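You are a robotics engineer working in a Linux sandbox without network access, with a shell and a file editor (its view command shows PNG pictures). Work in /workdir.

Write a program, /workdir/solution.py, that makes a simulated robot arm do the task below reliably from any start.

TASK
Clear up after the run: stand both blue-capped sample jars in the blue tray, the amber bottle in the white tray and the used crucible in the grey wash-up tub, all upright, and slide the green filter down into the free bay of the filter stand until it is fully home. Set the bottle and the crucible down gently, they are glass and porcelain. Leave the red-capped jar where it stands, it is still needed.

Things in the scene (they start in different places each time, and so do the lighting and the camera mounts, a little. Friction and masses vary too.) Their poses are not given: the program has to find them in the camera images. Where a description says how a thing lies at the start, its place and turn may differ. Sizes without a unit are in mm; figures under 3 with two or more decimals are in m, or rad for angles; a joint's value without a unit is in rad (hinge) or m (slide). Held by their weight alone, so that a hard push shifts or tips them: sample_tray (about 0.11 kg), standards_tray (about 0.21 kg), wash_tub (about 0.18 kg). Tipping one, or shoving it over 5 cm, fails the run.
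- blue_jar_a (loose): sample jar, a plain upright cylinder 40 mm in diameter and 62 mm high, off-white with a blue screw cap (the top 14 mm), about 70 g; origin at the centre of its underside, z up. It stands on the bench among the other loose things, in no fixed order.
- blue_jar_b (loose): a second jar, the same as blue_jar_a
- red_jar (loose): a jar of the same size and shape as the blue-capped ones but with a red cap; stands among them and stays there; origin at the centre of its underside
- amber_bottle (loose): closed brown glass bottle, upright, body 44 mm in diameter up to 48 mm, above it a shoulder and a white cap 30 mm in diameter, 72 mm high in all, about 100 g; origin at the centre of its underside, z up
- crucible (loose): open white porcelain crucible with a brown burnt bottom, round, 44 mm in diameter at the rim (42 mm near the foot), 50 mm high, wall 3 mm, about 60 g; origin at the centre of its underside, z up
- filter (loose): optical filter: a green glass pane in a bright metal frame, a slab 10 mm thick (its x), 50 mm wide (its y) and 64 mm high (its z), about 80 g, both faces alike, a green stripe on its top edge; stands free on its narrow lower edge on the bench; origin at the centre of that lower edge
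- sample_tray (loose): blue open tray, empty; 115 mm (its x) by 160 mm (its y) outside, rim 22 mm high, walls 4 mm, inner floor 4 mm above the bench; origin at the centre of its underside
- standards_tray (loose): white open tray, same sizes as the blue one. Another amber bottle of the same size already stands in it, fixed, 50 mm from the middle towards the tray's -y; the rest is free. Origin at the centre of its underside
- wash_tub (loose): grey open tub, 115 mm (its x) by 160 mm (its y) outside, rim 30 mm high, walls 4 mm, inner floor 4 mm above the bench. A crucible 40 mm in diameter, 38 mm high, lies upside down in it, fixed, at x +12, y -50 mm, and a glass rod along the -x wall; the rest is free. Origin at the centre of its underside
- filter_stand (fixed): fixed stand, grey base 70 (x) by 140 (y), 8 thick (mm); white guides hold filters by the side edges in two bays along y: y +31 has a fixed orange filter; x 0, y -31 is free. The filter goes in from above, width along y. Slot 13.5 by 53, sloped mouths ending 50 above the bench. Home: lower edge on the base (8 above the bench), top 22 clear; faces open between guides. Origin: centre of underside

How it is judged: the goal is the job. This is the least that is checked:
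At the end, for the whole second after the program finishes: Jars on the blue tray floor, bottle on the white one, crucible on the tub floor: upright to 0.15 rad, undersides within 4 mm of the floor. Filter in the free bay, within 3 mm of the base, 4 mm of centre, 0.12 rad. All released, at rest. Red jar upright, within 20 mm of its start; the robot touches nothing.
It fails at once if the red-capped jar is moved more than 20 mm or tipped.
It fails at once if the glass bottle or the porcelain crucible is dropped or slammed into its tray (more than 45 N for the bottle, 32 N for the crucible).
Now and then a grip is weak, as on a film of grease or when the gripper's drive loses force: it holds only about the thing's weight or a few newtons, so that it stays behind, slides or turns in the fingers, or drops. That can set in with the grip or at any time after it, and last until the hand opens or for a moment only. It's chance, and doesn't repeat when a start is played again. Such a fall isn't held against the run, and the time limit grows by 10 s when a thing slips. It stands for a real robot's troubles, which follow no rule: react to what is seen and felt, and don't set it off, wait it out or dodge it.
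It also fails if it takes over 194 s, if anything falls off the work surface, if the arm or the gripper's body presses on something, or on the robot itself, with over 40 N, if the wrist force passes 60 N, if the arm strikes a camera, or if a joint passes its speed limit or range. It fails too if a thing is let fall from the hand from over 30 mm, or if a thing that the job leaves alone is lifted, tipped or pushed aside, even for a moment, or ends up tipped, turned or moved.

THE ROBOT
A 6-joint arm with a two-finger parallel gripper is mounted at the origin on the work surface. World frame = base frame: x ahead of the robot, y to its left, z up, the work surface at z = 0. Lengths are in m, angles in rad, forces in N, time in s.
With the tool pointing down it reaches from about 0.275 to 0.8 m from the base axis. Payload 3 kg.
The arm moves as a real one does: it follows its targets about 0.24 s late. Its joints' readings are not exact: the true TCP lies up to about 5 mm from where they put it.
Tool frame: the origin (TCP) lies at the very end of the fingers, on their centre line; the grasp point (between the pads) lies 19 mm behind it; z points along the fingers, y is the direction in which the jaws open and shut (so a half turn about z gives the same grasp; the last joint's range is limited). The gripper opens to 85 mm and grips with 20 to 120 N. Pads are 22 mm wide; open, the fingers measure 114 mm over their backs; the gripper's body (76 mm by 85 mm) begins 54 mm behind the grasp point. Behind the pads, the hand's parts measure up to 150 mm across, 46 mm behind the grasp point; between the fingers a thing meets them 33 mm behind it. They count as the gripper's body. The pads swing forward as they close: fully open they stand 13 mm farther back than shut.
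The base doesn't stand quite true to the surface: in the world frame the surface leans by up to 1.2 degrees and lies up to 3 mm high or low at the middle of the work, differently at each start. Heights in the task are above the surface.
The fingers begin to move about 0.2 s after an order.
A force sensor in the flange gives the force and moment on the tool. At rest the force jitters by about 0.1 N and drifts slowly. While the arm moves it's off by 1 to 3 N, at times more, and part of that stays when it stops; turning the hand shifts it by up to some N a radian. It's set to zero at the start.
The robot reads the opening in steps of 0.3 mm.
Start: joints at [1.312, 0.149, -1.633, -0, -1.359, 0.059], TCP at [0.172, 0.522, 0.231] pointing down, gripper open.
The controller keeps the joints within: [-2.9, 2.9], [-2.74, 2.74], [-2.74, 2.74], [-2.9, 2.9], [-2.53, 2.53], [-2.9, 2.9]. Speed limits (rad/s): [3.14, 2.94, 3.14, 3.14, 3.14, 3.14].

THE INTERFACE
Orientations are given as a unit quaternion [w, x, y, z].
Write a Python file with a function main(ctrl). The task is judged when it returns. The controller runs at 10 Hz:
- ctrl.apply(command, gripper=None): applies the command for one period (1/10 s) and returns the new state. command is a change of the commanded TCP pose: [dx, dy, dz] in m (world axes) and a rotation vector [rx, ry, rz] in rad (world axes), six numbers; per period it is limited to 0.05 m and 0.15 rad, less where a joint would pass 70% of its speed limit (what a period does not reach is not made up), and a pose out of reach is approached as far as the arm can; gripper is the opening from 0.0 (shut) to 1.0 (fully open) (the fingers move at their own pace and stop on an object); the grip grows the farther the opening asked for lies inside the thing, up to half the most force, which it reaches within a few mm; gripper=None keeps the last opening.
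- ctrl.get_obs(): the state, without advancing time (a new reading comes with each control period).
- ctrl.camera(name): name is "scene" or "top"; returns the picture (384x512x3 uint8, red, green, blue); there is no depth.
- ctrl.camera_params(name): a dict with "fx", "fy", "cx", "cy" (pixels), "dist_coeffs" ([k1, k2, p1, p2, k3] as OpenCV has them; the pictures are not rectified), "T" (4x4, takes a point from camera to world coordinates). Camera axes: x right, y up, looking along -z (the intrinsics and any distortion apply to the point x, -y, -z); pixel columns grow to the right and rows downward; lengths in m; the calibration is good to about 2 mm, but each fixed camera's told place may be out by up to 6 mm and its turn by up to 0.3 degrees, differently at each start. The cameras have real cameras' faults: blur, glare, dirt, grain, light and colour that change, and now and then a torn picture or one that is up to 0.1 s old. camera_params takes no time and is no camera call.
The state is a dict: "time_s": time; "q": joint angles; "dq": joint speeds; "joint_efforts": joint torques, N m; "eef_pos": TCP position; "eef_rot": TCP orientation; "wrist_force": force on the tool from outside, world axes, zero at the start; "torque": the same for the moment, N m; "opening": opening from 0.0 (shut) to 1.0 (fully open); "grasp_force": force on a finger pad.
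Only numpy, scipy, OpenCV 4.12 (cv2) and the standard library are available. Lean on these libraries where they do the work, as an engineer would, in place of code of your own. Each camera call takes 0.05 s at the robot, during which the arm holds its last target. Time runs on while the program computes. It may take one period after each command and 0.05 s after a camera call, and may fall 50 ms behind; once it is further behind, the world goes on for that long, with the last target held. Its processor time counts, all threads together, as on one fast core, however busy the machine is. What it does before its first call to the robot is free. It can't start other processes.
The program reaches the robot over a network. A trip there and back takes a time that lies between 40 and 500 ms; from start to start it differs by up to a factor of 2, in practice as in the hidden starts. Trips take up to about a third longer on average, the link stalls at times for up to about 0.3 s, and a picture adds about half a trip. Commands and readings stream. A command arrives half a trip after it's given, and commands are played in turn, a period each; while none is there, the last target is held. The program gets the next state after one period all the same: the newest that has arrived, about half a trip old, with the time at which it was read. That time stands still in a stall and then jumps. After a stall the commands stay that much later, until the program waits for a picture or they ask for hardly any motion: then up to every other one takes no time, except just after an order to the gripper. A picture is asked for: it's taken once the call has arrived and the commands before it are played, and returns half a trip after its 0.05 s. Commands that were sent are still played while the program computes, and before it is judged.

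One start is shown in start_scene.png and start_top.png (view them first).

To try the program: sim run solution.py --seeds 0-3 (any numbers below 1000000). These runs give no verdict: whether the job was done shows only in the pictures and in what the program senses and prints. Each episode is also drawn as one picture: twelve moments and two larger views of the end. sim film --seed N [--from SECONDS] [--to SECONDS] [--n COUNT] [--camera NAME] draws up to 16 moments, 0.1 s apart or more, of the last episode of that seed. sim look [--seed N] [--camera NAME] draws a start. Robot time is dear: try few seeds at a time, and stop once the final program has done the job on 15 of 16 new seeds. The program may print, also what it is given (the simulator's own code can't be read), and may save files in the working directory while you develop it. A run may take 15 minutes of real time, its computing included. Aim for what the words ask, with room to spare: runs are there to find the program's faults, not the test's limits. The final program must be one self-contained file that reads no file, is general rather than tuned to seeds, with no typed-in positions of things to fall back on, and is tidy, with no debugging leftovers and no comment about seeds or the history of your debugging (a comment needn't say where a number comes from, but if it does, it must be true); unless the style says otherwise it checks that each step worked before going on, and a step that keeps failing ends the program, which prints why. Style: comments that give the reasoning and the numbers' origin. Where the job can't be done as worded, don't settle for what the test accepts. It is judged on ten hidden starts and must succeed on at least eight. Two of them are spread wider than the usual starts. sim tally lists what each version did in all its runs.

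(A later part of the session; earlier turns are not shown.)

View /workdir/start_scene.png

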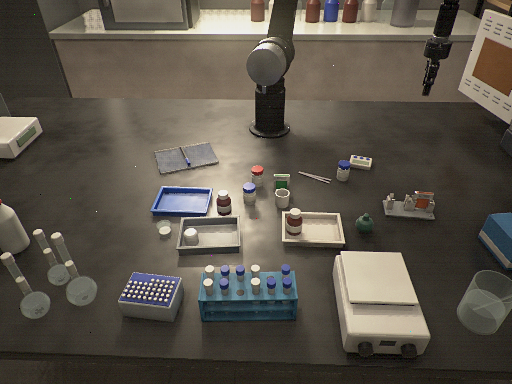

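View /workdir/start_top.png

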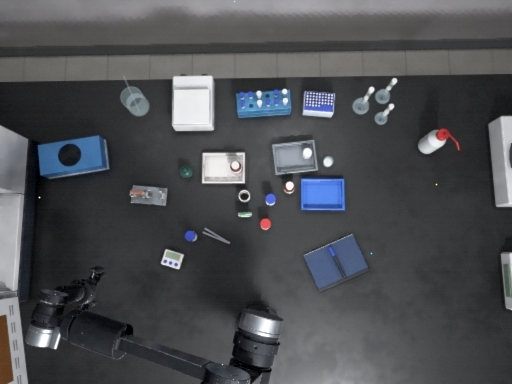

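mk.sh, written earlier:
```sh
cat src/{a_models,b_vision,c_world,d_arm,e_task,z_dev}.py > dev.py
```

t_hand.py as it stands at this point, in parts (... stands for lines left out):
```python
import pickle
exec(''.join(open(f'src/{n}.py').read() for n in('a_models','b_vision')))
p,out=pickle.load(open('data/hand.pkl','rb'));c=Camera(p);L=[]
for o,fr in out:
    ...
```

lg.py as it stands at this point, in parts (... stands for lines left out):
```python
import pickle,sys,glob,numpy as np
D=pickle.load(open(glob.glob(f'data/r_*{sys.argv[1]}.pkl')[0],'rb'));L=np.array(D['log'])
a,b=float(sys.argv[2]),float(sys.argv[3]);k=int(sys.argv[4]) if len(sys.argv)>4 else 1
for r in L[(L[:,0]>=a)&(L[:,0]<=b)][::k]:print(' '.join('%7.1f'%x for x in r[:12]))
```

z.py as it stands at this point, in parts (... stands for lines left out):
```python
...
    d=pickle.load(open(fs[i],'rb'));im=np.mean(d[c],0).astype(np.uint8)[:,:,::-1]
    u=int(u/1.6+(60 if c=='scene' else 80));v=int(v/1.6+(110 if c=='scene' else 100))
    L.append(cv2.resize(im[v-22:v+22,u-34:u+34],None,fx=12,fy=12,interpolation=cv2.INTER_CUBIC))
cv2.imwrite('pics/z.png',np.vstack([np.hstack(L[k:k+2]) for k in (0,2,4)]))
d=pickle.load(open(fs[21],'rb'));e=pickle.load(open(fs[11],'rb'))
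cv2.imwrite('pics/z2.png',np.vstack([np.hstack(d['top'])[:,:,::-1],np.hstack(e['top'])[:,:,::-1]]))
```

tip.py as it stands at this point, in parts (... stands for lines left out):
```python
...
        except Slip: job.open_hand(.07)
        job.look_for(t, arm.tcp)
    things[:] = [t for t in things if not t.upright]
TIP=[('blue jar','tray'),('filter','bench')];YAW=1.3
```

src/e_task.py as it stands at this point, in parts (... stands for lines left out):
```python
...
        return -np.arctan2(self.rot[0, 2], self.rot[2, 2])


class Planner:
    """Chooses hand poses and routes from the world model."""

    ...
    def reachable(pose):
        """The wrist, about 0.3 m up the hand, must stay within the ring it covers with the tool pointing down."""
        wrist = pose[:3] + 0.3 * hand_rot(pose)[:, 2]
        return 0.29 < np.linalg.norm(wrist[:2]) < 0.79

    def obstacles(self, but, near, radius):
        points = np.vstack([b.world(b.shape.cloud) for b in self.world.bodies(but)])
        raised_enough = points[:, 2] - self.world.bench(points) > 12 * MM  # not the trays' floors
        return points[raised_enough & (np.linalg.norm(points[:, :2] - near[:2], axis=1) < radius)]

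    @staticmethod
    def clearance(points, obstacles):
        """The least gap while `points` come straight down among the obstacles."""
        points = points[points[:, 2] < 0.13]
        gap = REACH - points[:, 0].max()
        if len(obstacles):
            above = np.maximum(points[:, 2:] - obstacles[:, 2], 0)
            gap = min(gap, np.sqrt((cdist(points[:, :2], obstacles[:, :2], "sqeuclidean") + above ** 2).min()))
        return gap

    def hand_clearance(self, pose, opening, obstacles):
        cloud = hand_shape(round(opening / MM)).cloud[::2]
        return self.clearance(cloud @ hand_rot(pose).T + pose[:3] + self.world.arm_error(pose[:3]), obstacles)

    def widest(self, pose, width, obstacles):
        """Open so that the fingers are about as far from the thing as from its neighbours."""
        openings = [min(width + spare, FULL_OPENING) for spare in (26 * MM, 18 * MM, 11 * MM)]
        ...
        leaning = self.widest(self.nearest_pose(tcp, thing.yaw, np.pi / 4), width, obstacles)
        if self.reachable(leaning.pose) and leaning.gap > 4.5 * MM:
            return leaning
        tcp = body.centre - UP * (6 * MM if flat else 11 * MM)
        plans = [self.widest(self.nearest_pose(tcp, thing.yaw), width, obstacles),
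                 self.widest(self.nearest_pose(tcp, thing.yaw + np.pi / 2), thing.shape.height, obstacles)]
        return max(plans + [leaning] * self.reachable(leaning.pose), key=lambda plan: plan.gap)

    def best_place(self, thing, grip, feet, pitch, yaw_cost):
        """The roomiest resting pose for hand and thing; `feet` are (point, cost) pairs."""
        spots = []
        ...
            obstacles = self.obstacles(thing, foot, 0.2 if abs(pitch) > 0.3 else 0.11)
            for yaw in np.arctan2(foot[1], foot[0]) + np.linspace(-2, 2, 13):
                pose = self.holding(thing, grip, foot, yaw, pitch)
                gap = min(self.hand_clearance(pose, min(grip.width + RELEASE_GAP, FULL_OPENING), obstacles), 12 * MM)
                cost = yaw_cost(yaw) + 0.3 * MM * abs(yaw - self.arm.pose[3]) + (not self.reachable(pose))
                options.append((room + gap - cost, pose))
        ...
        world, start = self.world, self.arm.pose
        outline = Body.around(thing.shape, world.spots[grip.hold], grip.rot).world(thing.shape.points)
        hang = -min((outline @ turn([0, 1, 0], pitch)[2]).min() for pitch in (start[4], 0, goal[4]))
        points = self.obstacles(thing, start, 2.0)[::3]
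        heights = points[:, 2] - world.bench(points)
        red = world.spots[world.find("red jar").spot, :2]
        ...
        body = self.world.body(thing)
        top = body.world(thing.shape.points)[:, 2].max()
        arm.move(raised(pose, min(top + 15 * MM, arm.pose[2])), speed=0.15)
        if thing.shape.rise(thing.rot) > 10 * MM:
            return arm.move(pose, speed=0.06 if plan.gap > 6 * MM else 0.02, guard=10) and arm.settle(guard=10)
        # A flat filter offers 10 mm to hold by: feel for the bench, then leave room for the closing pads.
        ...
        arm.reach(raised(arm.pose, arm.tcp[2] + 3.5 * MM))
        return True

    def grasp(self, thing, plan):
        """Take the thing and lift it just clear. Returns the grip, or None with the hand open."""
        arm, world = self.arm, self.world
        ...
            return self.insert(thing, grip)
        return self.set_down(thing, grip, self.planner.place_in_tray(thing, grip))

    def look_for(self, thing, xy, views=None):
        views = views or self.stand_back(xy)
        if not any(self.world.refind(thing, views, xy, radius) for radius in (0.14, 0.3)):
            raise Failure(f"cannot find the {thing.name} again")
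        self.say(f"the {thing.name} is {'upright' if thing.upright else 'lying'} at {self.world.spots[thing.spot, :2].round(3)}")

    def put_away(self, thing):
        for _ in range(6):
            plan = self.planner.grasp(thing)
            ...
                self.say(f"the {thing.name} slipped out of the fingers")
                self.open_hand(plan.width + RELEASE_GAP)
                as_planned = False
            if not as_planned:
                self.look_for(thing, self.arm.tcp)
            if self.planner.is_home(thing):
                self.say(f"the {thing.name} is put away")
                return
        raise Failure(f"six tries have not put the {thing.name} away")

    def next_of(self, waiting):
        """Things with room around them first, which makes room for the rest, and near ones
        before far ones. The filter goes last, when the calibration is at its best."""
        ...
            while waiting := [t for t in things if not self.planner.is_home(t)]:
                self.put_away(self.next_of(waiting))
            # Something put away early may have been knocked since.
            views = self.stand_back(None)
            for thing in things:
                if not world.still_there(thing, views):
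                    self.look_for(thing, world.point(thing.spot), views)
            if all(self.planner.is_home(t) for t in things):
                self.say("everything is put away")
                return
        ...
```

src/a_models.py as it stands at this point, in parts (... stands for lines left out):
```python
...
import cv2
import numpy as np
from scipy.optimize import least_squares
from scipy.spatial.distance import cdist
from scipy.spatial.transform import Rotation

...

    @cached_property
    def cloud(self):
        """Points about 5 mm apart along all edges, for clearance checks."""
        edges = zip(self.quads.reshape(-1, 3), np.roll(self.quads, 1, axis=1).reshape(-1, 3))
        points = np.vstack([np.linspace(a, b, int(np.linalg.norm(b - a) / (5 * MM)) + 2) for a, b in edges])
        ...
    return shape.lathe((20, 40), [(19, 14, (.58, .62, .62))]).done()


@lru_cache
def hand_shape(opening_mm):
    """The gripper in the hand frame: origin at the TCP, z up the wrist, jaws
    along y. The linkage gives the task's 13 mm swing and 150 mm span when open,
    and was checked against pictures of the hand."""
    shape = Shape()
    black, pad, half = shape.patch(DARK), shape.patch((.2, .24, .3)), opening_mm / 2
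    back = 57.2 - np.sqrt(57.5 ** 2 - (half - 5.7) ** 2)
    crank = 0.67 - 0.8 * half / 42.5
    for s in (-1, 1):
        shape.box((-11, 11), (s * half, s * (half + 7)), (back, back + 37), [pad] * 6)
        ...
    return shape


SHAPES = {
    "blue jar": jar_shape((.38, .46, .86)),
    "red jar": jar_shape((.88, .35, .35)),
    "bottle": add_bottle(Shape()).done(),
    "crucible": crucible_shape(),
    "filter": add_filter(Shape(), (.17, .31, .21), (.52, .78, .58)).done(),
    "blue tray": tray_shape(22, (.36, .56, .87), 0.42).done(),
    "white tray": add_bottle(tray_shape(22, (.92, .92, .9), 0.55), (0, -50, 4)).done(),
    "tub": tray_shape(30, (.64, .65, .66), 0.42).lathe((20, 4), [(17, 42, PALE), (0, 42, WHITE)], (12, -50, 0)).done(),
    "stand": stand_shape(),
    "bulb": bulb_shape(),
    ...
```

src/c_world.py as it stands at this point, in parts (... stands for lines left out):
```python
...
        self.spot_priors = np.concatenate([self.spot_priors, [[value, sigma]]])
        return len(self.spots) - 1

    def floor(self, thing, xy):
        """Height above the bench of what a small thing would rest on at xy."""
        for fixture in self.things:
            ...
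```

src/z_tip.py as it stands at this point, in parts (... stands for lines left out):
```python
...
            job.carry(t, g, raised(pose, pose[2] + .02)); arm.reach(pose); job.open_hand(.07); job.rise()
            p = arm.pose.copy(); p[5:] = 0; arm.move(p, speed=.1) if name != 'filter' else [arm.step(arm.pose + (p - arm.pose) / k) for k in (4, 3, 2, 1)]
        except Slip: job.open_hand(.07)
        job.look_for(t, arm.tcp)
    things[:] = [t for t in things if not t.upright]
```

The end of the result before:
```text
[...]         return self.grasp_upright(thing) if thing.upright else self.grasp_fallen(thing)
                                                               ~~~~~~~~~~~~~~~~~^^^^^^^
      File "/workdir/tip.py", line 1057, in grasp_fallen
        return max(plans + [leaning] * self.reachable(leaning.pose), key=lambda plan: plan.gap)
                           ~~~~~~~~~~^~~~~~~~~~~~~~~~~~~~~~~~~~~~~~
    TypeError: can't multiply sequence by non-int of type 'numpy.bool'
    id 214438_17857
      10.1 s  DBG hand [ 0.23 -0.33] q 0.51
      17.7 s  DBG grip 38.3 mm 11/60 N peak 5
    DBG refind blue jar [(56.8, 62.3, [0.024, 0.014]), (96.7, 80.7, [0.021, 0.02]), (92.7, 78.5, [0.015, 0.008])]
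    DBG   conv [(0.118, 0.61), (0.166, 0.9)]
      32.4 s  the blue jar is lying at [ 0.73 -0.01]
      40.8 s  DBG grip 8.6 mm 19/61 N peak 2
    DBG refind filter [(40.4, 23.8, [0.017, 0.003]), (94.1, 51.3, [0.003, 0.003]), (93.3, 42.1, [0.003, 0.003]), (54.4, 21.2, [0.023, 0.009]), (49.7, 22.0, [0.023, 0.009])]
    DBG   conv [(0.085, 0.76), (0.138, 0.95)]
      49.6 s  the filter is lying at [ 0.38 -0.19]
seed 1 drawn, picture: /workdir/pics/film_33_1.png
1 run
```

```bash
cd /workdir; sed -i 's/return 0.29 < np.linalg.norm(wrist\[:2\]) < 0.79/return bool(0.29 < np.linalg.norm(wrist[:2]) < 0.79)/' src/e_task.py; cat > vd.py <<'E'
# overlays: each dump's picture with the belief of the NEXT dump (or given), cropped about xy
import pickle,sys,glob
exec(''.join(open(f'src/{n}.py').read() for n in('a_models','b_vision','c_world')))
D=pickle.load(open(glob.glob(f'data/r_*{sys.argv[1]}.pkl')[0],'rb'));rows=[]
cams=[Camera(p) for p in D['params']]
for k,d in enumerate(D['dumps']):
    if d['xy'] is None: continue
    row=[]
    for c,im in zip(cams,d['images']):
        u,v=c.project(np.r_[d['xy'][:2],.02]).astype(int);r=cv2.getRectSubPix(im,(90,60),(float(u),float(v)))
        row.append(cv2.resize(np.clip(r[:,:,::-1]*255,0,255).astype(np.uint8),None,fx=6,fy=6,interpolation=cv2.INTER_CUBIC))
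    cv2.putText(row[0],'%.0f'%d['t'],(5,20),0,.7,(0,255,255),2);rows.append(np.hstack(row))
cv2.imwrite('pics/z.png',np.vstack(rows))
E
python3 vd.py 17857;  sed -i "s/is {'upright' if thing.upright else 'lying'} at {self.world.spots\[thing.spot, :2\].round(3)}\")/&\n        self.say(f'DBG yaw {thing.yaw:.2f}')/" src/e_task.py
bash mk.sh; (cat dev.py src/z_tip.py; echo "TIP=[('blue jar','tray'),('filter','bench')];YAW=1.3") > tip.py;  sim run tip.py --seeds 1
```

View /workdir/pics/z.png

```text
seed 1: stopped at 59.76 s: the force at the wrist passed 60 N (59.76 s, 6.86 s of it while the program computed)
  peaks (forces smoothed over 0.04 s; joint_speed as a share of its limit): {'wrist_N': 61.21, 'joint_speed': 0.35}
  printed:
    id 214489_42893
      10.0 s  DBG hand [ 0.23 -0.33] q 0.51
      17.6 s  DBG grip 38.3 mm 11/60 N peak 5
    DBG refind blue jar [(57.0, 61.7, [0.024, 0.014]), (97.1, 81.4, [0.021, 0.02]), (92.6, 79.4, [0.015, 0.008])]
    DBG   conv [(0.122, 0.61), (0.16, 0.89)]
      32.7 s  the blue jar is lying at [ 0.73 -0.01]
      32.7 s  DBG yaw 1.30
      41.1 s  DBG grip 8.6 mm 19/61 N peak 2
    DBG refind filter [(39.6, 22.3, [0.014, 0.003]), (92.4, 50.2, [0.003, 0.003]), (91.2, 41.4, [0.003, 0.003]), (53.1, 21.1, [0.023, 0.008]), (48.8, 21.7, [0.02, 0.008])]
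    DBG   conv [(0.087, 0.78), (0.131, 0.95)]
      49.8 s  the filter is lying at [ 0.38 -0.19]
      49.8 s  DBG yaw -0.74
      49.8 s  DBG plan blue jar gap 4 pose [ 0.73 -0.01  0.01 -0.27 -0.  ] w 0.062
seed 1 drawn, picture: /workdir/pics/film_34_1.png
1 run
```

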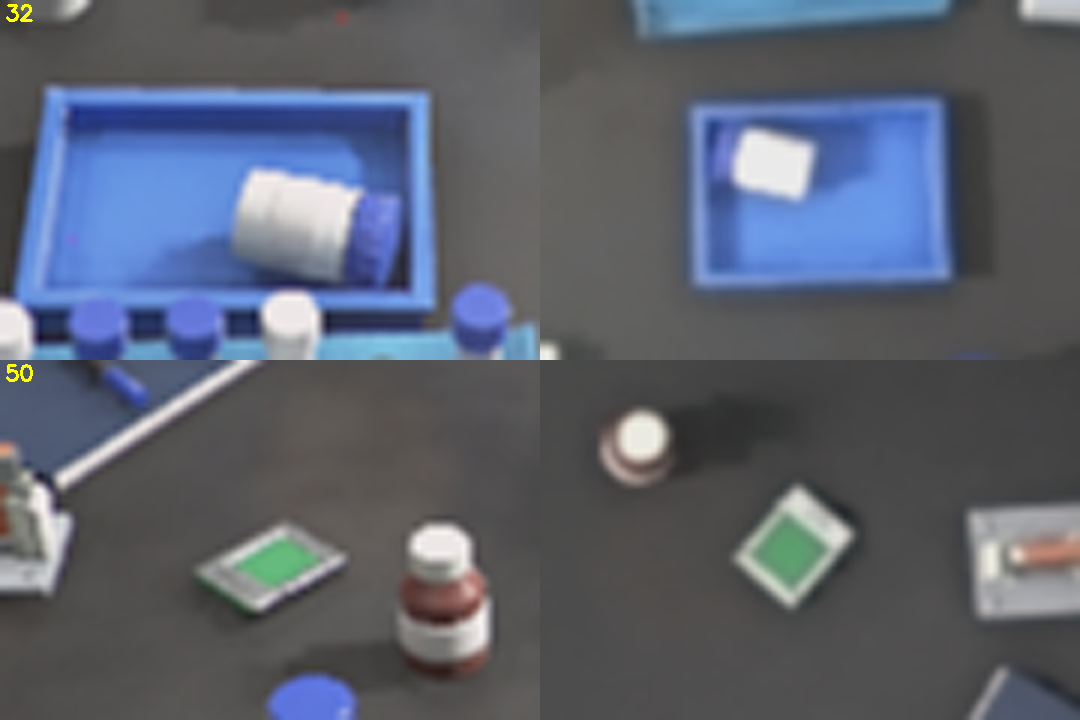

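```bash
cd /workdir; python3 - <<'E'
s=open('src/a_models.py').read()
s=s.replace("Points about 5 mm apart","Points about 2.5 mm apart").replace("(5 * MM)","(2.5 * MM)")
s=s.replace("    back = 57.2 - np.sqrt(57.5 ** 2 - (half - 5.7) ** 2)\n","    back = setback(opening_mm * MM) / MM\n")
s=s.replace('''@lru_cache
def hand_shape''','''def setback(opening):
    """How far the fingertips stand behind the TCP: a 57.5 mm link gives the task's 13 mm when fully open."""
    return 57.2 * MM - np.sqrt((57.5 * MM) ** 2 - (opening / 2 - 5.7 * MM) ** 2)


@lru_cache
def hand_shape''').replace("The linkage gives the task's 13 mm swing and 150 mm span when open,\n    and was checked","The linkage gives the task's 150 mm span when open, and was\n    checked")
open('src/a_models.py','w').write(s)

s=open('src/e_task.py').read()
a=s.index("    def obstacles(");b=s.index("    def widest(")
s=s[:a]+'''    def obstacles(self, but, near, radius):
        """The other things within `radius` as columns: the highest point in each 2.5 mm cell."""
        bodies = [b for b in self.world.bodies(but) if np.linalg.norm(b.pos[:2] - near[:2]) < radius + 0.1]
        points = np.vstack([np.zeros((0, 3))] + [b.world(b.shape.cloud) for b in bodies])
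        raised_enough = points[:, 2] - self.world.bench(points) > 12 * MM  # not the trays' floors
        return envelope(points[raised_enough & (np.linalg.norm(points[:, :2] - near[:2], axis=1) < radius)], +1)

    def hand_clearance(self, pose, opening, obstacles):
        """The least gap, up to AMPLE, while the hand comes straight down to the pose."""
        points = hand_shape(round(opening / MM)).cloud @ hand_rot(pose).T + pose[:3] + self.world.arm_error(pose[:3])
        gap = min(REACH - points[points[:, 2] < 0.13, 0].max(), AMPLE)
        points = envelope(points[points[:, 2] < obstacles[:, 2].max(initial=-1) + AMPLE], -1)
        pairs = KDTree(points[:, :2]).sparse_distance_matrix(KDTree(obstacles[:, :2]), AMPLE, output_type="ndarray")
        above = np.maximum(points[pairs["i"], 2] - obstacles[pairs["j"], 2], 0)
        return np.hypot(pairs["v"], above).min(initial=gap)

'''+s[b:]
s=s.replace('''class Planner:''','''def envelope(points, sign):
    """Of the points in each 2.5 mm cell of the floor plan, the highest (+1) or the lowest (-1)."""
    points = points[np.argsort(-sign * points[:, 2])]
    return points[np.unique(np.round(points[:, :2] / (2.5 * MM)) @ [1, 4096], return_index=True)[1]]


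class Planner:''')
s=s.replace("FIRM = 45 ","AMPLE = 13 * MM          # a gap that needs no widening\nFIRM = 45 ")
s=s.replace("min(self.hand_clearance(pose, min(grip.width + RELEASE_GAP, FULL_OPENING), obstacles), 12 * MM)","self.hand_clearance(pose, min(grip.width + RELEASE_GAP, FULL_OPENING), obstacles)")
a=s.index("        tcp = body.centre - UP * (6");b=s.index("    def best_place(")
s=s[:a]+'''        length, low = thing.shape.height, -3 * MM if flat else -9 * MM
        # (yaw, width, fingertips above the centre); beside a tray's wall they must stay above its rim.
        ways = [(thing.yaw, width, low), (thing.yaw + np.pi / 2, length, low)]
        tray = self.world.fixture_under(body.centre)
        if tray and tray.name in RIMS and not flat:
            ways.append((thing.yaw + np.pi / 2, length, (RIMS[tray.name] + 4) * MM - TRAY_FLOOR - rise))
        plans = [self.widest(self.nearest_pose(body.centre + UP * (tips - setback(span)), yaw), span, obstacles)
                 for yaw, span, tips in ways]
        return max(plans + [leaning] * self.reachable(leaning.pose), key=lambda plan: plan.gap)

'''+s[b:]
a=s.index("        if thing.shape.rise(thing.rot) > 10");b=s.index("    def grasp(self, thing, plan)")
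s=s[:a]+'''        if thing.upright and plan.gap > 6 * MM:
            return arm.move(pose, speed=0.06, guard=10) and arm.settle(guard=10)
        # Where a finger may meet something, only a creep keeps the force within bounds.
        # A flat filter offers just 10 mm to hold by, so there the fingers feel for the bench.
        flat = thing.shape.rise(thing.rot) < 10 * MM
        arm.settle()
        felt = arm.touch_down(pose[2] - 10 * MM * flat, lambda z: 2.8 * MM)
        if arm.tcp[2] > pose[2] + 6 * MM:
            return False
        # The pads swing forward as they close.
        arm.reach(raised(arm.pose, arm.tcp[2] + felt * (setback(plan.opening) - setback(plan.width) + 1 * MM)))
        return True

'''+s[b:]
s=s.replace("points = self.obstacles(thing, start, 2.0)[::3]","points = self.obstacles(thing, start, 2.0)[::4]")
s=s.replace('''        self.say(f'DBG yaw''','''        self.say(f'DBG yaw''')
s=s.replace('''            if not as_planned:
                self.look_for(thing, self.arm.tcp)
''','''            if not as_planned:
                xy = self.arm.tcp
                views = self.stand_back(xy)
                self.look_for(thing, xy, views)
                # Had it fallen, it may have struck others on its way.
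                self.review([t for t in self.world.things if t.name in RECIPES and t is not thing
                             and np.linalg.norm(self.world.spots[t.spot, :2] - xy[:2]) < 0.15], views)
''')
s=s.replace('''    def look_for(self, thing, xy, views=None):
        views = views or self.stand_back(xy)
''','''    def look_for(self, thing, xy, views):
''')
s=s.replace('''    def put_away(''','''    def review(self, things, views):
        for thing in things:
            if not self.world.still_there(thing, views):
                self.look_for(thing, self.world.point(thing.spot), views)

    def put_away(''')
s=s.replace('''            views = self.stand_back(None)
            for thing in things:
                if not world.still_there(thing, views):
                    self.look_for(thing, world.point(thing.spot), views)
''','''            self.review(things, self.stand_back(None))
''')
open('src/e_task.py','w').write(s)
s=open('src/c_world.py').read()
a=s.index("    def floor(");b=s.index("    def put(")
s=s[:a]+'''    def fixture_under(self, xy):
        return next((t for t in self.things if t.name in FIXTURES and self.footprint_distance(t, xy[:2]) == 0), None)

    def floor(self, thing, xy):
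        """Height above the bench of what the thing would rest on at xy."""
        fixture = None if thing.name in FIXTURES else self.fixture_under(xy)
        return 0.0 if fixture is None else BAY[2] if fixture.name == "stand" else TRAY_FLOOR

'''+s[b:]
open('src/c_world.py','w').write(s)
s=open('src/a_models.py').read()
s=s.replace("from scipy.spatial.distance","from scipy.spatial import KDTree\nfrom scipy.spatial.distance")
s=s.replace('SHAPES = {','RIMS = {"blue tray": 22, "white tray": 22, "tub": 30}\nSHAPES = {').replace('"blue tray": tray_shape(22','"blue tray": tray_shape(RIMS["blue tray"]').replace("add_bottle(tray_shape(22",'add_bottle(tray_shape(RIMS["white tray"]').replace('tray_shape(30, (.64, .65, .66), 0.42).lathe((20, 4), ','tray_shape(RIMS["tub"], (.64, .65, .66), 0.42).lathe(\n        (20, 4), ')
open('src/a_models.py','w').write(s)
E
sed -i 's/job.look_for(t, arm.tcp)/xy = arm.tcp; job.look_for(t, xy, job.stand_back(xy))/' src/z_tip.py
bash mk.sh; (cat dev.py src/z_tip.py; echo "TIP=[('blue jar','tray'),('filter','bench')];YAW=1.3") > tip.py;  sim run tip.py --seeds 1
```

```text
seed 1: ran (164.66 s, 7.3 s of it while the program computed)
  peaks (forces smoothed over 0.04 s; joint_speed as a share of its limit): {'wrist_N': 22.96, 'joint_speed': 0.63}
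  printed:
    id 214574_58237
       9.8 s  DBG hand [ 0.23 -0.34] q 0.51
      17.4 s  DBG grip 38.3 mm 11/60 N peak 4
    DBG refind blue jar [(55.9, 60.6, [0.024, 0.014]), (96.1, 80.4, [0.021, 0.02]), (91.6, 78.5, [0.015, 0.008])]
    DBG   conv [(0.119, 0.61), (0.16, 0.89)]
      32.1 s  the blue jar is lying at [ 0.73 -0.01]
      32.1 s  DBG yaw 1.30
      40.4 s  DBG grip 8.6 mm 19/61 N peak 1
    DBG refind filter [(39.2, 22.1, [0.014, 0.002]), (91.2, 50.1, [0.003, 0.002]), (90.5, 40.9, [0.003, 0.002]), (51.5, 20.1, [0.023, 0.008]), (47.1, 20.8, [0.02, 0.008])]
    DBG   conv [(0.083, 0.77), (0.135, 0.95)]
      49.0 s  the filter is lying at [ 0.38 -0.19]
      49.0 s  DBG yaw -0.74
      49.0 s  DBG plan blue jar gap 11 pose [ 0.73 -0.01  0.02 -0.27 -0.  ] w 0.062
      64.2 s  DBG grip 60.2 mm 13/65 N peak 4
      73.1 s  DBG touch True -0.4 mm grip 60.2 66
      73.7 s  DBG peak 17
      75.2 s  DBG confirm [ 0.96 -0.23] sig 0.22 q 0.84 gain 0.134
    DBG   conv [(0.134, 0.84)]
      75.2 s  DBG plan blue jar gap 13 pose [ 0.51 -0.27  0.01  1.1   0.79] w 0.04
      89.7 s  DBG grip 38.1 mm 10/60 N peak 0
     100.9 s  DBG touch True 2.1 mm grip 38.1 61
     101.5 s  DBG peak 15
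     104.3 s  DBG confirm [ 2.22 -2.08] sig 0.23 q 0.68 gain 0.069
    DBG   conv [(0.069, 0.68)]
     104.3 s  the blue jar is put away
     104.3 s  DBG plan filter gap 13 pose [ 0.39 -0.19  0.01 -0.74  0.79] w 0.05
     117.5 s  DBG grip 47.2 mm 10/62 N peak 1
     130.0 s  DBG touch True 2.7 mm grip 47.2 62
     130.6 s  DBG peak 10
     133.4 s  DBG confirm [-0.12  0.25] sig 0.22 q 0.69 gain 0.065
    DBG   conv [(0.065, 0.69)]
     133.4 s  DBG plan filter gap 13 pose [ 0.38 -0.19  0.05 -0.56  0.  ] w 0.01
     140.9 s  DBG grip 8.6 mm 18/60 N peak 3
     145.3 s  DBG held [ 0.27 -0.18] ang 0.009 sig 0.23 [(0.53, 0.01)]
     157.2 s  DBG slide h -1.0 f [-0.49  4.96 18.09] moved [-1.38 -1.45] grip 63
     159.3 s  DBG confirm [-0.49  0.08] sig 0.24 q 0.65 gain 0.011
    DBG   conv [(0.011, 0.65)]
     159.3 s  the filter is put away
    DBG still blue jar [0.2 0.6]
    DBG   conv [(0.071, 0.71), (0.026, 0.6)]
    DBG still filter [0.  0.5]
    DBG   conv [(0.011, 0.62), (0.018, 0.74)]
     162.0 s  everything is put away
seed 1 drawn, picture: /workdir/pics/film_35_1.png
1 run
```

View /workdir/pics/film_35_1.png

```bash
cd /workdir; python3 lg.py 58237 49 105 5; python3 lg.py 58237 146 158 3
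```

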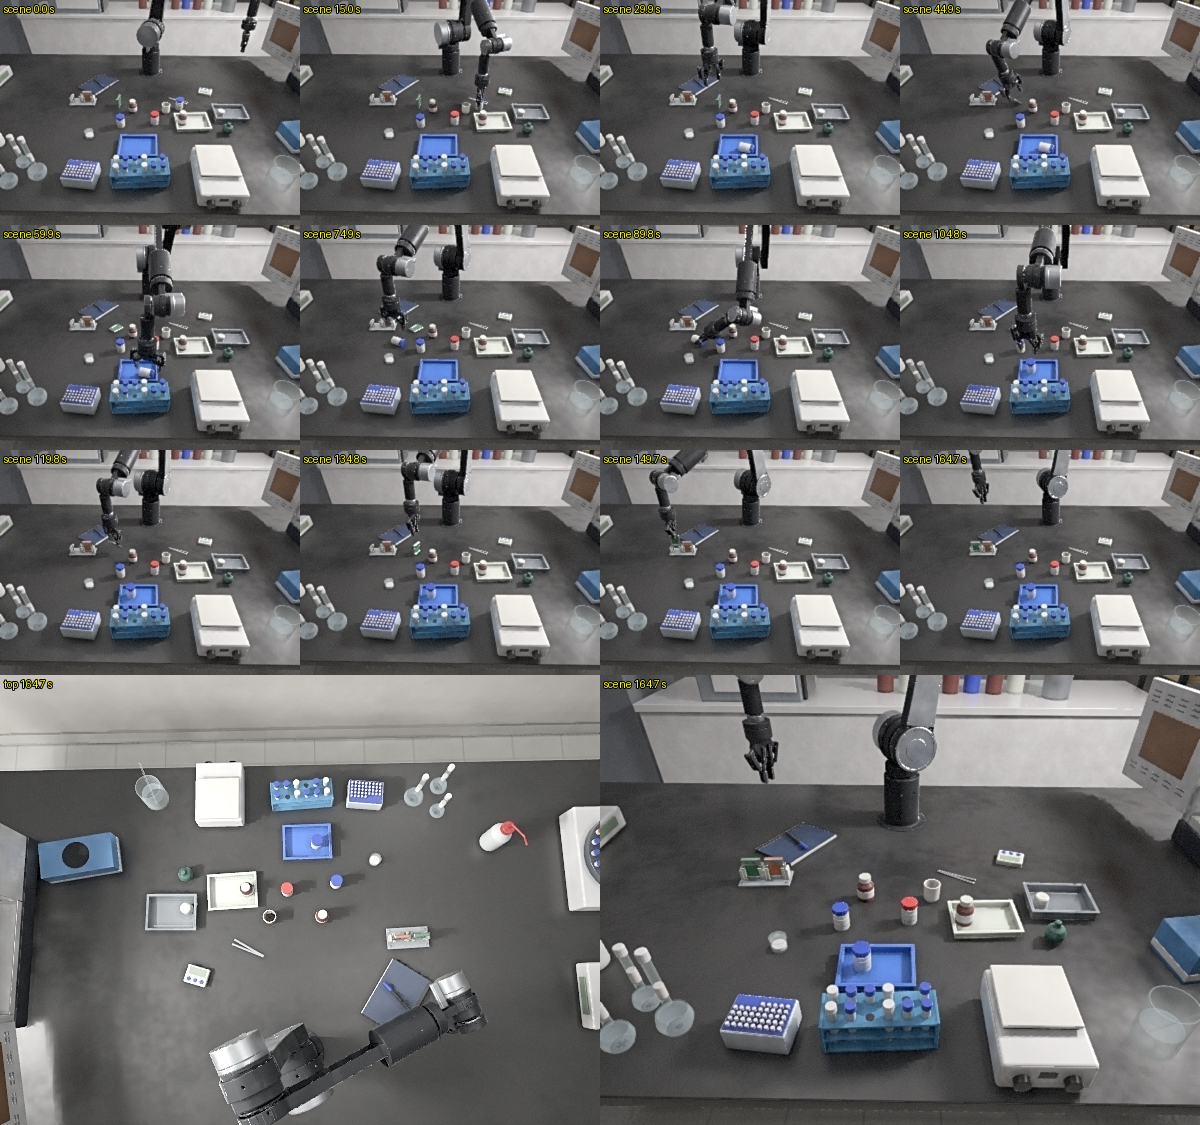

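```text
   51.2   132.0  -398.8   199.1    -3.6     0.1     0.8    70.1     0.0     8.3     5.4    -1.3
   51.7   178.3  -372.7   192.1    -3.6     0.1    -1.2    85.0     0.0    24.9    16.2    -3.9
   52.2   297.8  -293.5   173.2    -5.0    -0.1     1.3    85.0     0.0    24.9    16.2    -3.9
   52.7   423.0  -214.8   155.0    -5.6    -0.4     0.4    85.0     0.0    24.9    16.2    -3.9
   53.2   549.8  -134.6   136.3    -4.4    -0.5     0.3    85.0     0.0    24.9    16.2    -3.9
   53.7   677.3   -53.9   117.6    -3.9     1.4     0.8    85.0     0.0     8.3     5.4    -1.3
   54.2   728.7   -13.4   106.4    -5.1     0.7    -0.3    85.0     0.0     0.0     0.0     0.0
   54.7   729.7    -9.2   106.0    -5.0     0.4    -0.4    85.0     0.0     0.0     0.0     0.0
   55.2   732.4    -8.8    96.6    -5.3     0.9     0.7    85.0     0.0     0.0     0.1    -8.5
   55.7   729.7    -8.7    56.6    -5.0     1.4     0.4    85.0     0.0     0.0     0.0     0.0
   56.2   729.7    -8.7    54.9    -5.2     1.5     0.6    85.0     0.0     0.0     0.0    -0.9
   56.7   729.7    -8.7    51.6    -4.9     0.6    -0.1    85.0     0.0     0.0     0.0    -0.8
   57.2   729.7    -8.7    47.8    -5.3     1.6     0.2    85.0     0.0     0.0     0.0    -0.7
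   57.7   729.7    -8.8    44.0    -4.3     1.4     1.1    85.0     0.0     0.0     0.0    -0.7
   58.2   729.7    -8.7    40.2    -5.6     1.0     0.6    85.0     0.0     0.0     0.0    -0.8
   58.7   729.7    -8.3    36.3    -4.8     0.4     0.5    85.0     0.0     0.0     0.0    -0.8
   59.2   729.6    -8.4    32.4    -5.0     0.8     0.4    85.0     0.0     0.0     0.0    -0.8
   59.7   729.7    -8.4    28.5    -5.0     1.3     0.2    85.0     0.0     0.0     0.0    -0.7
   60.2   729.7    -8.4    24.6    -5.5     0.7     0.3    85.0     0.0     0.0     0.0    -0.8
   60.7   729.7    -8.8    20.9    -5.0     1.1     0.1    85.0     0.0     0.0     0.0    -0.8
   61.2   729.7    -8.8    17.0    -5.5     1.0     0.6    85.0     0.0     0.0     0.0     0.0
   61.7   729.7    -8.8    15.7    -5.6     0.6     0.4    85.0     0.0     0.0     0.0     0.0
   62.2   729.7    -8.8    15.6    -5.6     0.7     0.2    85.0     0.0     0.0     0.0     0.0
   62.7   729.7    -8.9    15.7    -5.1     0.3     0.3    65.5     0.0     0.0     0.0     0.0
   63.2   729.8    -8.8    15.7    -5.8     0.7     4.1    61.4    12.8     0.0     0.0     1.8
   63.7   727.9    -8.9    18.0    -5.1     0.5    -0.6    61.4    13.0     0.0     0.0     0.0
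   64.2   728.5    -8.9    21.7    -4.8     1.0    -0.9    60.2    64.8     0.0     0.0     0.0
   64.7   729.5    -8.8    32.4    -4.5     1.4    -0.7    60.2    64.8     0.0     0.0     8.8
   65.2   730.0    -8.8    70.6    -4.6     0.9    -0.9    60.2    64.8    -5.1   -12.1     0.1
   65.7   707.7   -59.4    76.7    -4.1     2.5    -0.5    60.2    64.8    -7.7   -18.1     0.1
   66.2   669.9  -150.0    76.8    -5.2     2.1    -1.1    60.2    64.8    -7.7   -18.1     0.1
   66.7   630.0  -238.9    77.0    -4.8     1.0    -0.4    60.2    64.8   -17.3     0.1     0.3
   67.2   555.6  -262.0    78.2    -4.8     2.3    -0.7    60.2    64.8    -5.8     0.0     0.1
   67.7   519.3  -261.6    79.0    -5.4     1.7    -0.9    60.2    64.8     0.0     0.0     0.0
   68.2   518.1  -261.3    78.8    -4.8     2.3    -0.6    60.2    64.8    -0.0    -0.0    -6.4
   68.7   518.2  -261.5    53.5    -5.8     0.6    -1.0    60.2    64.8     0.0     0.0     0.0
   69.2   518.0  -261.5    40.7    -5.5     1.0     0.3    60.2    64.8     0.0     0.0     0.0
   69.7   517.9  -261.4    39.2    -5.9     1.2     0.1    60.2    64.8     0.0     0.0    -0.5
   70.2   517.9  -261.4    34.9    -5.0     1.2    -0.2    60.2    64.8     0.0     0.0    -0.8
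   70.7   517.8  -261.4    30.7    -5.3     1.7    -0.7    60.2    64.8     0.0     0.0    -0.8
   71.2   517.7  -261.7    26.7    -5.3     1.0    -0.5    60.2    64.8     0.0     0.0    -0.8
   71.7   517.7  -261.7    22.5    -4.6     1.4    -0.3    60.2    64.8     0.0     0.0    -0.4
   72.2   517.7  -261.7    19.9    -5.2     1.6     0.5    60.2    64.8     0.0     0.0    -0.6
   72.7   517.7  -261.7    17.3    -5.2     1.4     0.1    60.2    64.8     0.0     0.0    -0.5
   73.2   517.7  -261.7    15.7    -8.2     3.6    16.9    60.2    66.5     0.0     0.0     0.0
   73.7   518.0  -261.5    15.4    -5.6     2.0     0.2    75.9     0.0     0.0     0.0     0.0
   74.2   517.2  -261.1    15.4    -5.7     1.3     0.2    75.9     0.0     0.0     0.0     5.8
   74.7   516.6  -260.9    56.0    -5.0     1.0     0.2    75.9     0.0     0.0     0.0    17.5
   75.2   518.2  -261.7   123.9    -4.7     1.5    -0.2    75.9     0.0     0.0     0.0     0.0
   76.3   517.9  -261.1   128.5    -5.5     0.7    -0.5    66.0     0.0    -0.3    -0.3    -1.3
   76.8   518.8  -263.8   128.4    -3.6    -0.3    -0.3    66.0     0.0    -0.3    -0.3    -1.3
   77.3   518.9  -265.7   125.2    -2.1    -0.0     0.0    66.0     0.0    -0.3    -0.3    -1.3
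   77.8   517.6  -266.9   119.1    -0.1     0.4     0.1    66.0     0.0     0.0     0.0     0.0
   78.3   515.3  -269.8   112.2    -0.0     0.8     0.3    66.0     0.0     0.0     0.0     0.0
   78.8   512.8  -268.6   109.7     0.8     0.9     0.8    66.0     0.0     0.0     0.0     0.0
   79.3   511.2  -267.6   107.6     1.2     2.1     1.1    66.0     0.0     0.0     0.0     0.0
   79.8   513.6  -265.7   108.3     0.5     2.0     0.9    66.0     0.0     0.0     0.0    -4.6
   80.3   515.7  -265.8    83.6     1.2     3.1     0.9    66.0     0.0     0.0     0.0    -4.6
   80.8   514.3  -265.3    54.7     0.7     2.7     1.0    66.0     0.0     0.0     0.0     0.0
   81.3   514.0  -265.3    53.3     0.9     2.0     1.2    66.0     0.0     0.0     0.0    -0.9
   81.8   514.0  -265.2    49.5     1.2     3.1     1.3    66.0     0.0     0.0     0.0    -0.7
   82.3   514.0  -265.2    45.6     0.6     2.7     1.1    66.0     0.0     0.0     0.0    -0.8
   82.8   513.8  -265.2    41.5     1.1     2.8     1.4    66.0     0.0     0.0     0.0    -0.8
   83.3   513.7  -265.1    37.4     1.8     2.5     0.4    66.0     0.0     0.0     0.0    -0.8
   83.8   513.5  -265.1    33.2     1.0     2.7     0.7    66.0     0.0     0.0     0.0    -0.9
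   84.3   512.9  -265.5    28.7     0.9     2.3     0.9    66.0     0.0     0.0     0.0    -0.9
   84.8   513.7  -265.8    24.7     0.8     2.5     1.1    66.0     0.0     0.0     0.0    -0.5
   85.3   513.8  -265.8    20.7     1.0     2.7     1.2    66.0     0.0     0.0     0.0    -0.8
   85.8   513.7  -265.7    16.8     0.6     2.4     1.3    66.0     0.0     0.0     0.0    -0.8
   86.3   513.8  -265.7    12.9     0.8     2.8     1.3    66.0     0.0     0.0     0.0    -0.7
   86.8   513.8  -265.6     9.5     0.8     2.2     1.0    66.0     0.0     0.0     0.0     0.1
   87.3   513.8  -265.7     9.3     1.0     2.3     0.9    66.0     0.0     0.0     0.0     0.0
   87.8   513.8  -265.6     9.3     0.8     2.3     1.2    60.9     0.0     0.0     0.0     0.0
   88.3   513.8  -265.6     9.3     1.0     2.7     1.5    39.3     9.9     0.0     0.0     0.0
   88.8   513.8  -265.7     9.3     1.0     2.8     1.5    39.3     9.9     0.0     0.0     1.7
   89.3   515.1  -266.2    16.0     1.1     2.2     0.5    39.1    25.9     0.0     0.0     0.0
   89.8   514.8  -266.0    17.0     0.8     2.9    -0.1    38.1    60.1     0.0     0.0     3.0
   90.3   514.0  -265.9    34.1     1.0     1.6    -0.2    38.1    60.1     0.0     0.0     9.0
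   90.8   513.1  -266.2    76.4     1.4     2.6     0.2    38.1    60.1     0.0     0.0     0.0
   91.3   514.1  -262.3    87.9     0.8     2.0    -1.0    38.1    60.1     0.0     0.0     0.0
   91.8   513.8  -262.2    88.3     1.2     1.2     0.8    38.1    60.1     0.0     0.0     0.0
   92.3   509.4  -260.5    84.8     1.1    -0.4    -0.4    38.1    60.2    12.5    -3.2    -0.2
   92.8   567.4  -282.4    92.1    -1.1     0.7    -1.0    38.1    60.2    12.3     9.7    -0.2
   93.3   631.8  -247.6    89.8    -3.2    -2.1    -2.9    38.1    60.2     9.1    16.9    -0.1
   93.8   678.9  -164.3    89.7    -4.8     0.2     0.9    38.1    60.2     9.1    16.9    -0.1
   94.3   714.0   -96.2    88.8    -5.6     1.2     0.4    38.1    60.2     0.0     0.0     0.0
   94.8   717.8   -91.4    84.1    -6.2     2.6    -1.0    38.1    60.2     0.0     0.0     0.0
   95.3   717.9   -98.5    86.1    -7.1     2.9    -2.4    38.1    60.2     0.0     0.0     0.0
   95.8   718.9   -88.3    86.8    -7.0     2.0    -2.8    38.1    60.2     0.0     0.0     0.0
   96.3   717.2   -88.0    85.9    -7.2     1.6    -3.1    38.1    60.2     0.0     0.0     0.0
   96.8   718.4   -87.9    86.6    -7.0     1.9    -2.6    38.1    60.2    -0.1     0.3    -8.9
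   97.3   717.8   -87.3    56.8    -7.1     2.4    -3.4    38.1    60.2     0.0     0.0     0.0
   97.8   716.6   -87.0    50.3    -6.9     2.2    -3.2    38.1    60.2     0.0     0.0     0.0
   98.3   716.5   -87.0    48.9    -6.8     1.8    -2.7    38.1    60.2     0.0     0.0    -0.4
   98.8   716.5   -87.0    44.7    -6.9     1.8    -3.2    38.1    60.2     0.0     0.0    -0.7
   99.3   716.3   -87.0    40.6    -6.7     2.1    -2.8    38.1    60.2     0.0     0.0    -0.9
   99.8   716.2   -87.0    36.2    -6.6     2.0    -2.8    38.1    60.2     0.0     0.0    -0.9
  100.3   715.8   -87.0    31.5    -6.9     2.5    -2.8    38.1    60.2     0.0     0.0    -0.7
  100.8   715.6   -87.0    28.4    -7.7     2.5     1.8    38.1    60.3     0.0     0.0    -0.7
  101.3   715.7   -87.0    27.5    -6.7     1.6    -1.4    52.3     0.0     0.0     0.0     0.0
  101.8   716.1   -87.4    27.7    -7.1     2.3    -2.4    54.1     0.0     0.0     0.0     2.7
  102.3   716.3   -89.9    42.6    -6.1     2.2    -2.8    54.1     0.0     0.0     0.0    17.9
  102.8   717.3   -89.7   112.9    -6.6     2.9    -2.1    54.1     0.0     0.0     0.0     0.0
  103.3   720.0   -91.5   133.7    -7.3     2.6    -1.3    54.1     0.0     0.0     0.0     0.0
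  103.8   720.7   -85.7   132.2    -6.4     1.7    -0.5    54.1     0.0     0.0     0.0     0.0
  104.3   720.7   -84.2   130.5    -5.5     1.8     0.6    54.1     0.0     0.0     0.0     0.0
  146.2   374.3  -409.6   126.0    -5.5     5.4     0.4     8.6    60.5     0.1    -0.2     0.0
  146.5   374.3  -409.6   125.2    -5.7     5.3     0.7     8.6    60.5     0.0     0.0    -5.6
  146.8   374.6  -409.9   114.9    -4.2     5.5     0.3     8.6    60.5     0.0     0.0    -1.9
  147.1   374.5  -409.8   104.8    -5.1     5.1     0.0     8.6    60.5     0.0     0.0     0.0
  147.4   374.5  -410.1   103.6    -5.4     4.9    -0.3     8.6    60.5     0.0     0.0     0.0
  147.7   374.5  -410.1   103.4    -5.6     5.0    -0.2     8.6    60.5     0.0     0.0    -0.7
  148.0   374.4  -410.1   102.1    -5.7     5.7    -0.6     8.6    60.5     0.0     0.0    -0.5
  148.3   374.4  -410.2   100.9    -5.0     5.5     0.2     8.6    60.5     0.0     0.0    -0.4
  148.6   374.5  -410.1    99.5    -5.5     5.8    -0.6     8.6    60.5     0.0     0.0    -0.5
  148.9   374.4  -410.1    98.0    -5.5     5.5    -0.5     8.6    60.5     0.0     0.0    -0.4
  149.2   374.4  -410.2    96.7    -5.5     5.3    -0.2     8.6    60.5     0.0     0.0    -0.5
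  149.5   374.4  -410.1    95.3    -5.2     5.6    -0.3     8.6    60.5     0.0     0.0    -0.5
  149.8   374.1  -410.5    94.0    -6.0     5.3     0.0     8.6    60.5     0.0     0.0    -0.4
  150.1   374.1  -410.5    92.8    -5.3     5.4    -0.3     8.6    60.5     0.0     0.0    -0.5
  150.4   374.1  -410.5    91.4    -6.0     5.3     0.1     8.6    60.5     0.0     0.0    -0.4
  150.7   374.2  -410.5    90.1    -5.6     5.8     0.1     8.6    60.5     0.0     0.0    -0.4
  151.0   374.2  -410.4    88.7    -5.8     6.0     0.1     8.6    60.5     0.0     0.0    -0.5
  151.3   374.7  -409.9    87.4    -5.2     5.4    -0.2     8.6    60.5     0.0     0.0    -0.4
  151.6   374.9  -410.2    86.4    -5.9     4.9     1.6     8.6    60.8     0.0     0.0    -0.4
  151.9   374.9  -410.2    84.9    -5.3     2.0     0.2     8.6    60.7     0.0    -0.2    -1.1
  152.2   374.9  -410.3    83.5    -5.8     1.9     0.4     8.6    60.7    -0.0    -0.2    -0.4
  152.5   374.9  -410.3    81.2    -6.9     1.7     0.6     8.6    60.7    -0.1    -0.3    -0.8
  152.8   375.0  -410.4    79.1    -8.6     4.0     1.2     8.6    60.7    -0.2    -0.2    -0.8
  153.1   374.8  -411.2    76.7    -5.2     5.5     0.0     8.6    60.6    -0.1     0.0    -0.9
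  153.4   373.7  -412.3    74.8    -5.5     5.3    -0.8     8.6    60.6     0.0     0.0    -0.7
  153.7   373.4  -412.4    72.6    -5.3     5.4    -0.3     8.6    60.6     0.0     0.0    -0.7
  154.0   373.4  -412.4    70.6    -5.4     5.4    -0.1     8.6    60.6     0.0     0.0    -0.7
  154.3   373.4  -412.4    68.5    -5.7     5.8     0.2     8.6    60.6     0.0     0.0    -0.7
  154.6   373.4  -412.4    66.4    -5.0     5.1     0.2     8.6    60.6     0.0     0.0    -0.8
  154.9   373.7  -412.1    64.2    -5.2     5.7    -0.2     8.6    60.6     0.0     0.0    -0.7
  155.2   373.6  -412.1    62.1    -4.8     5.3    -0.3     8.6    60.6     0.0     0.0    -0.2
  155.5   373.6  -412.1    60.8    -5.3     5.5    -0.3     8.6    60.6     0.0     0.0    -0.4
  155.8   373.6  -412.1    59.3    -5.5     5.6    -0.1     8.6    60.6     0.0     0.0    -0.6
  156.1   373.6  -412.1    58.0    -5.3     5.8     0.1     8.6    60.6     0.0     0.0    -0.3
  156.4   373.6  -412.2    56.7    -5.6     5.5     0.0     8.6    60.6     0.0     0.0    -0.5
  156.7   373.6  -412.1    55.3    -5.0     5.7    -0.3     8.6    60.6     0.0     0.0    -0.4
  157.0   373.7  -412.2    54.9    -5.4     8.9    13.4     8.6    62.4    -0.0     0.2     0.0
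  157.3   374.0  -412.5    54.8    -6.5     9.3    19.6     8.6    63.4     0.0     0.0     1.4
  157.6   374.0  -412.5    54.7    -6.7     9.0    19.6     8.6    63.4     0.0     0.0     0.0
  157.9   373.0  -411.5    53.6    -4.9     6.0    -0.3    24.1     0.0     0.0     0.0     0.0
```

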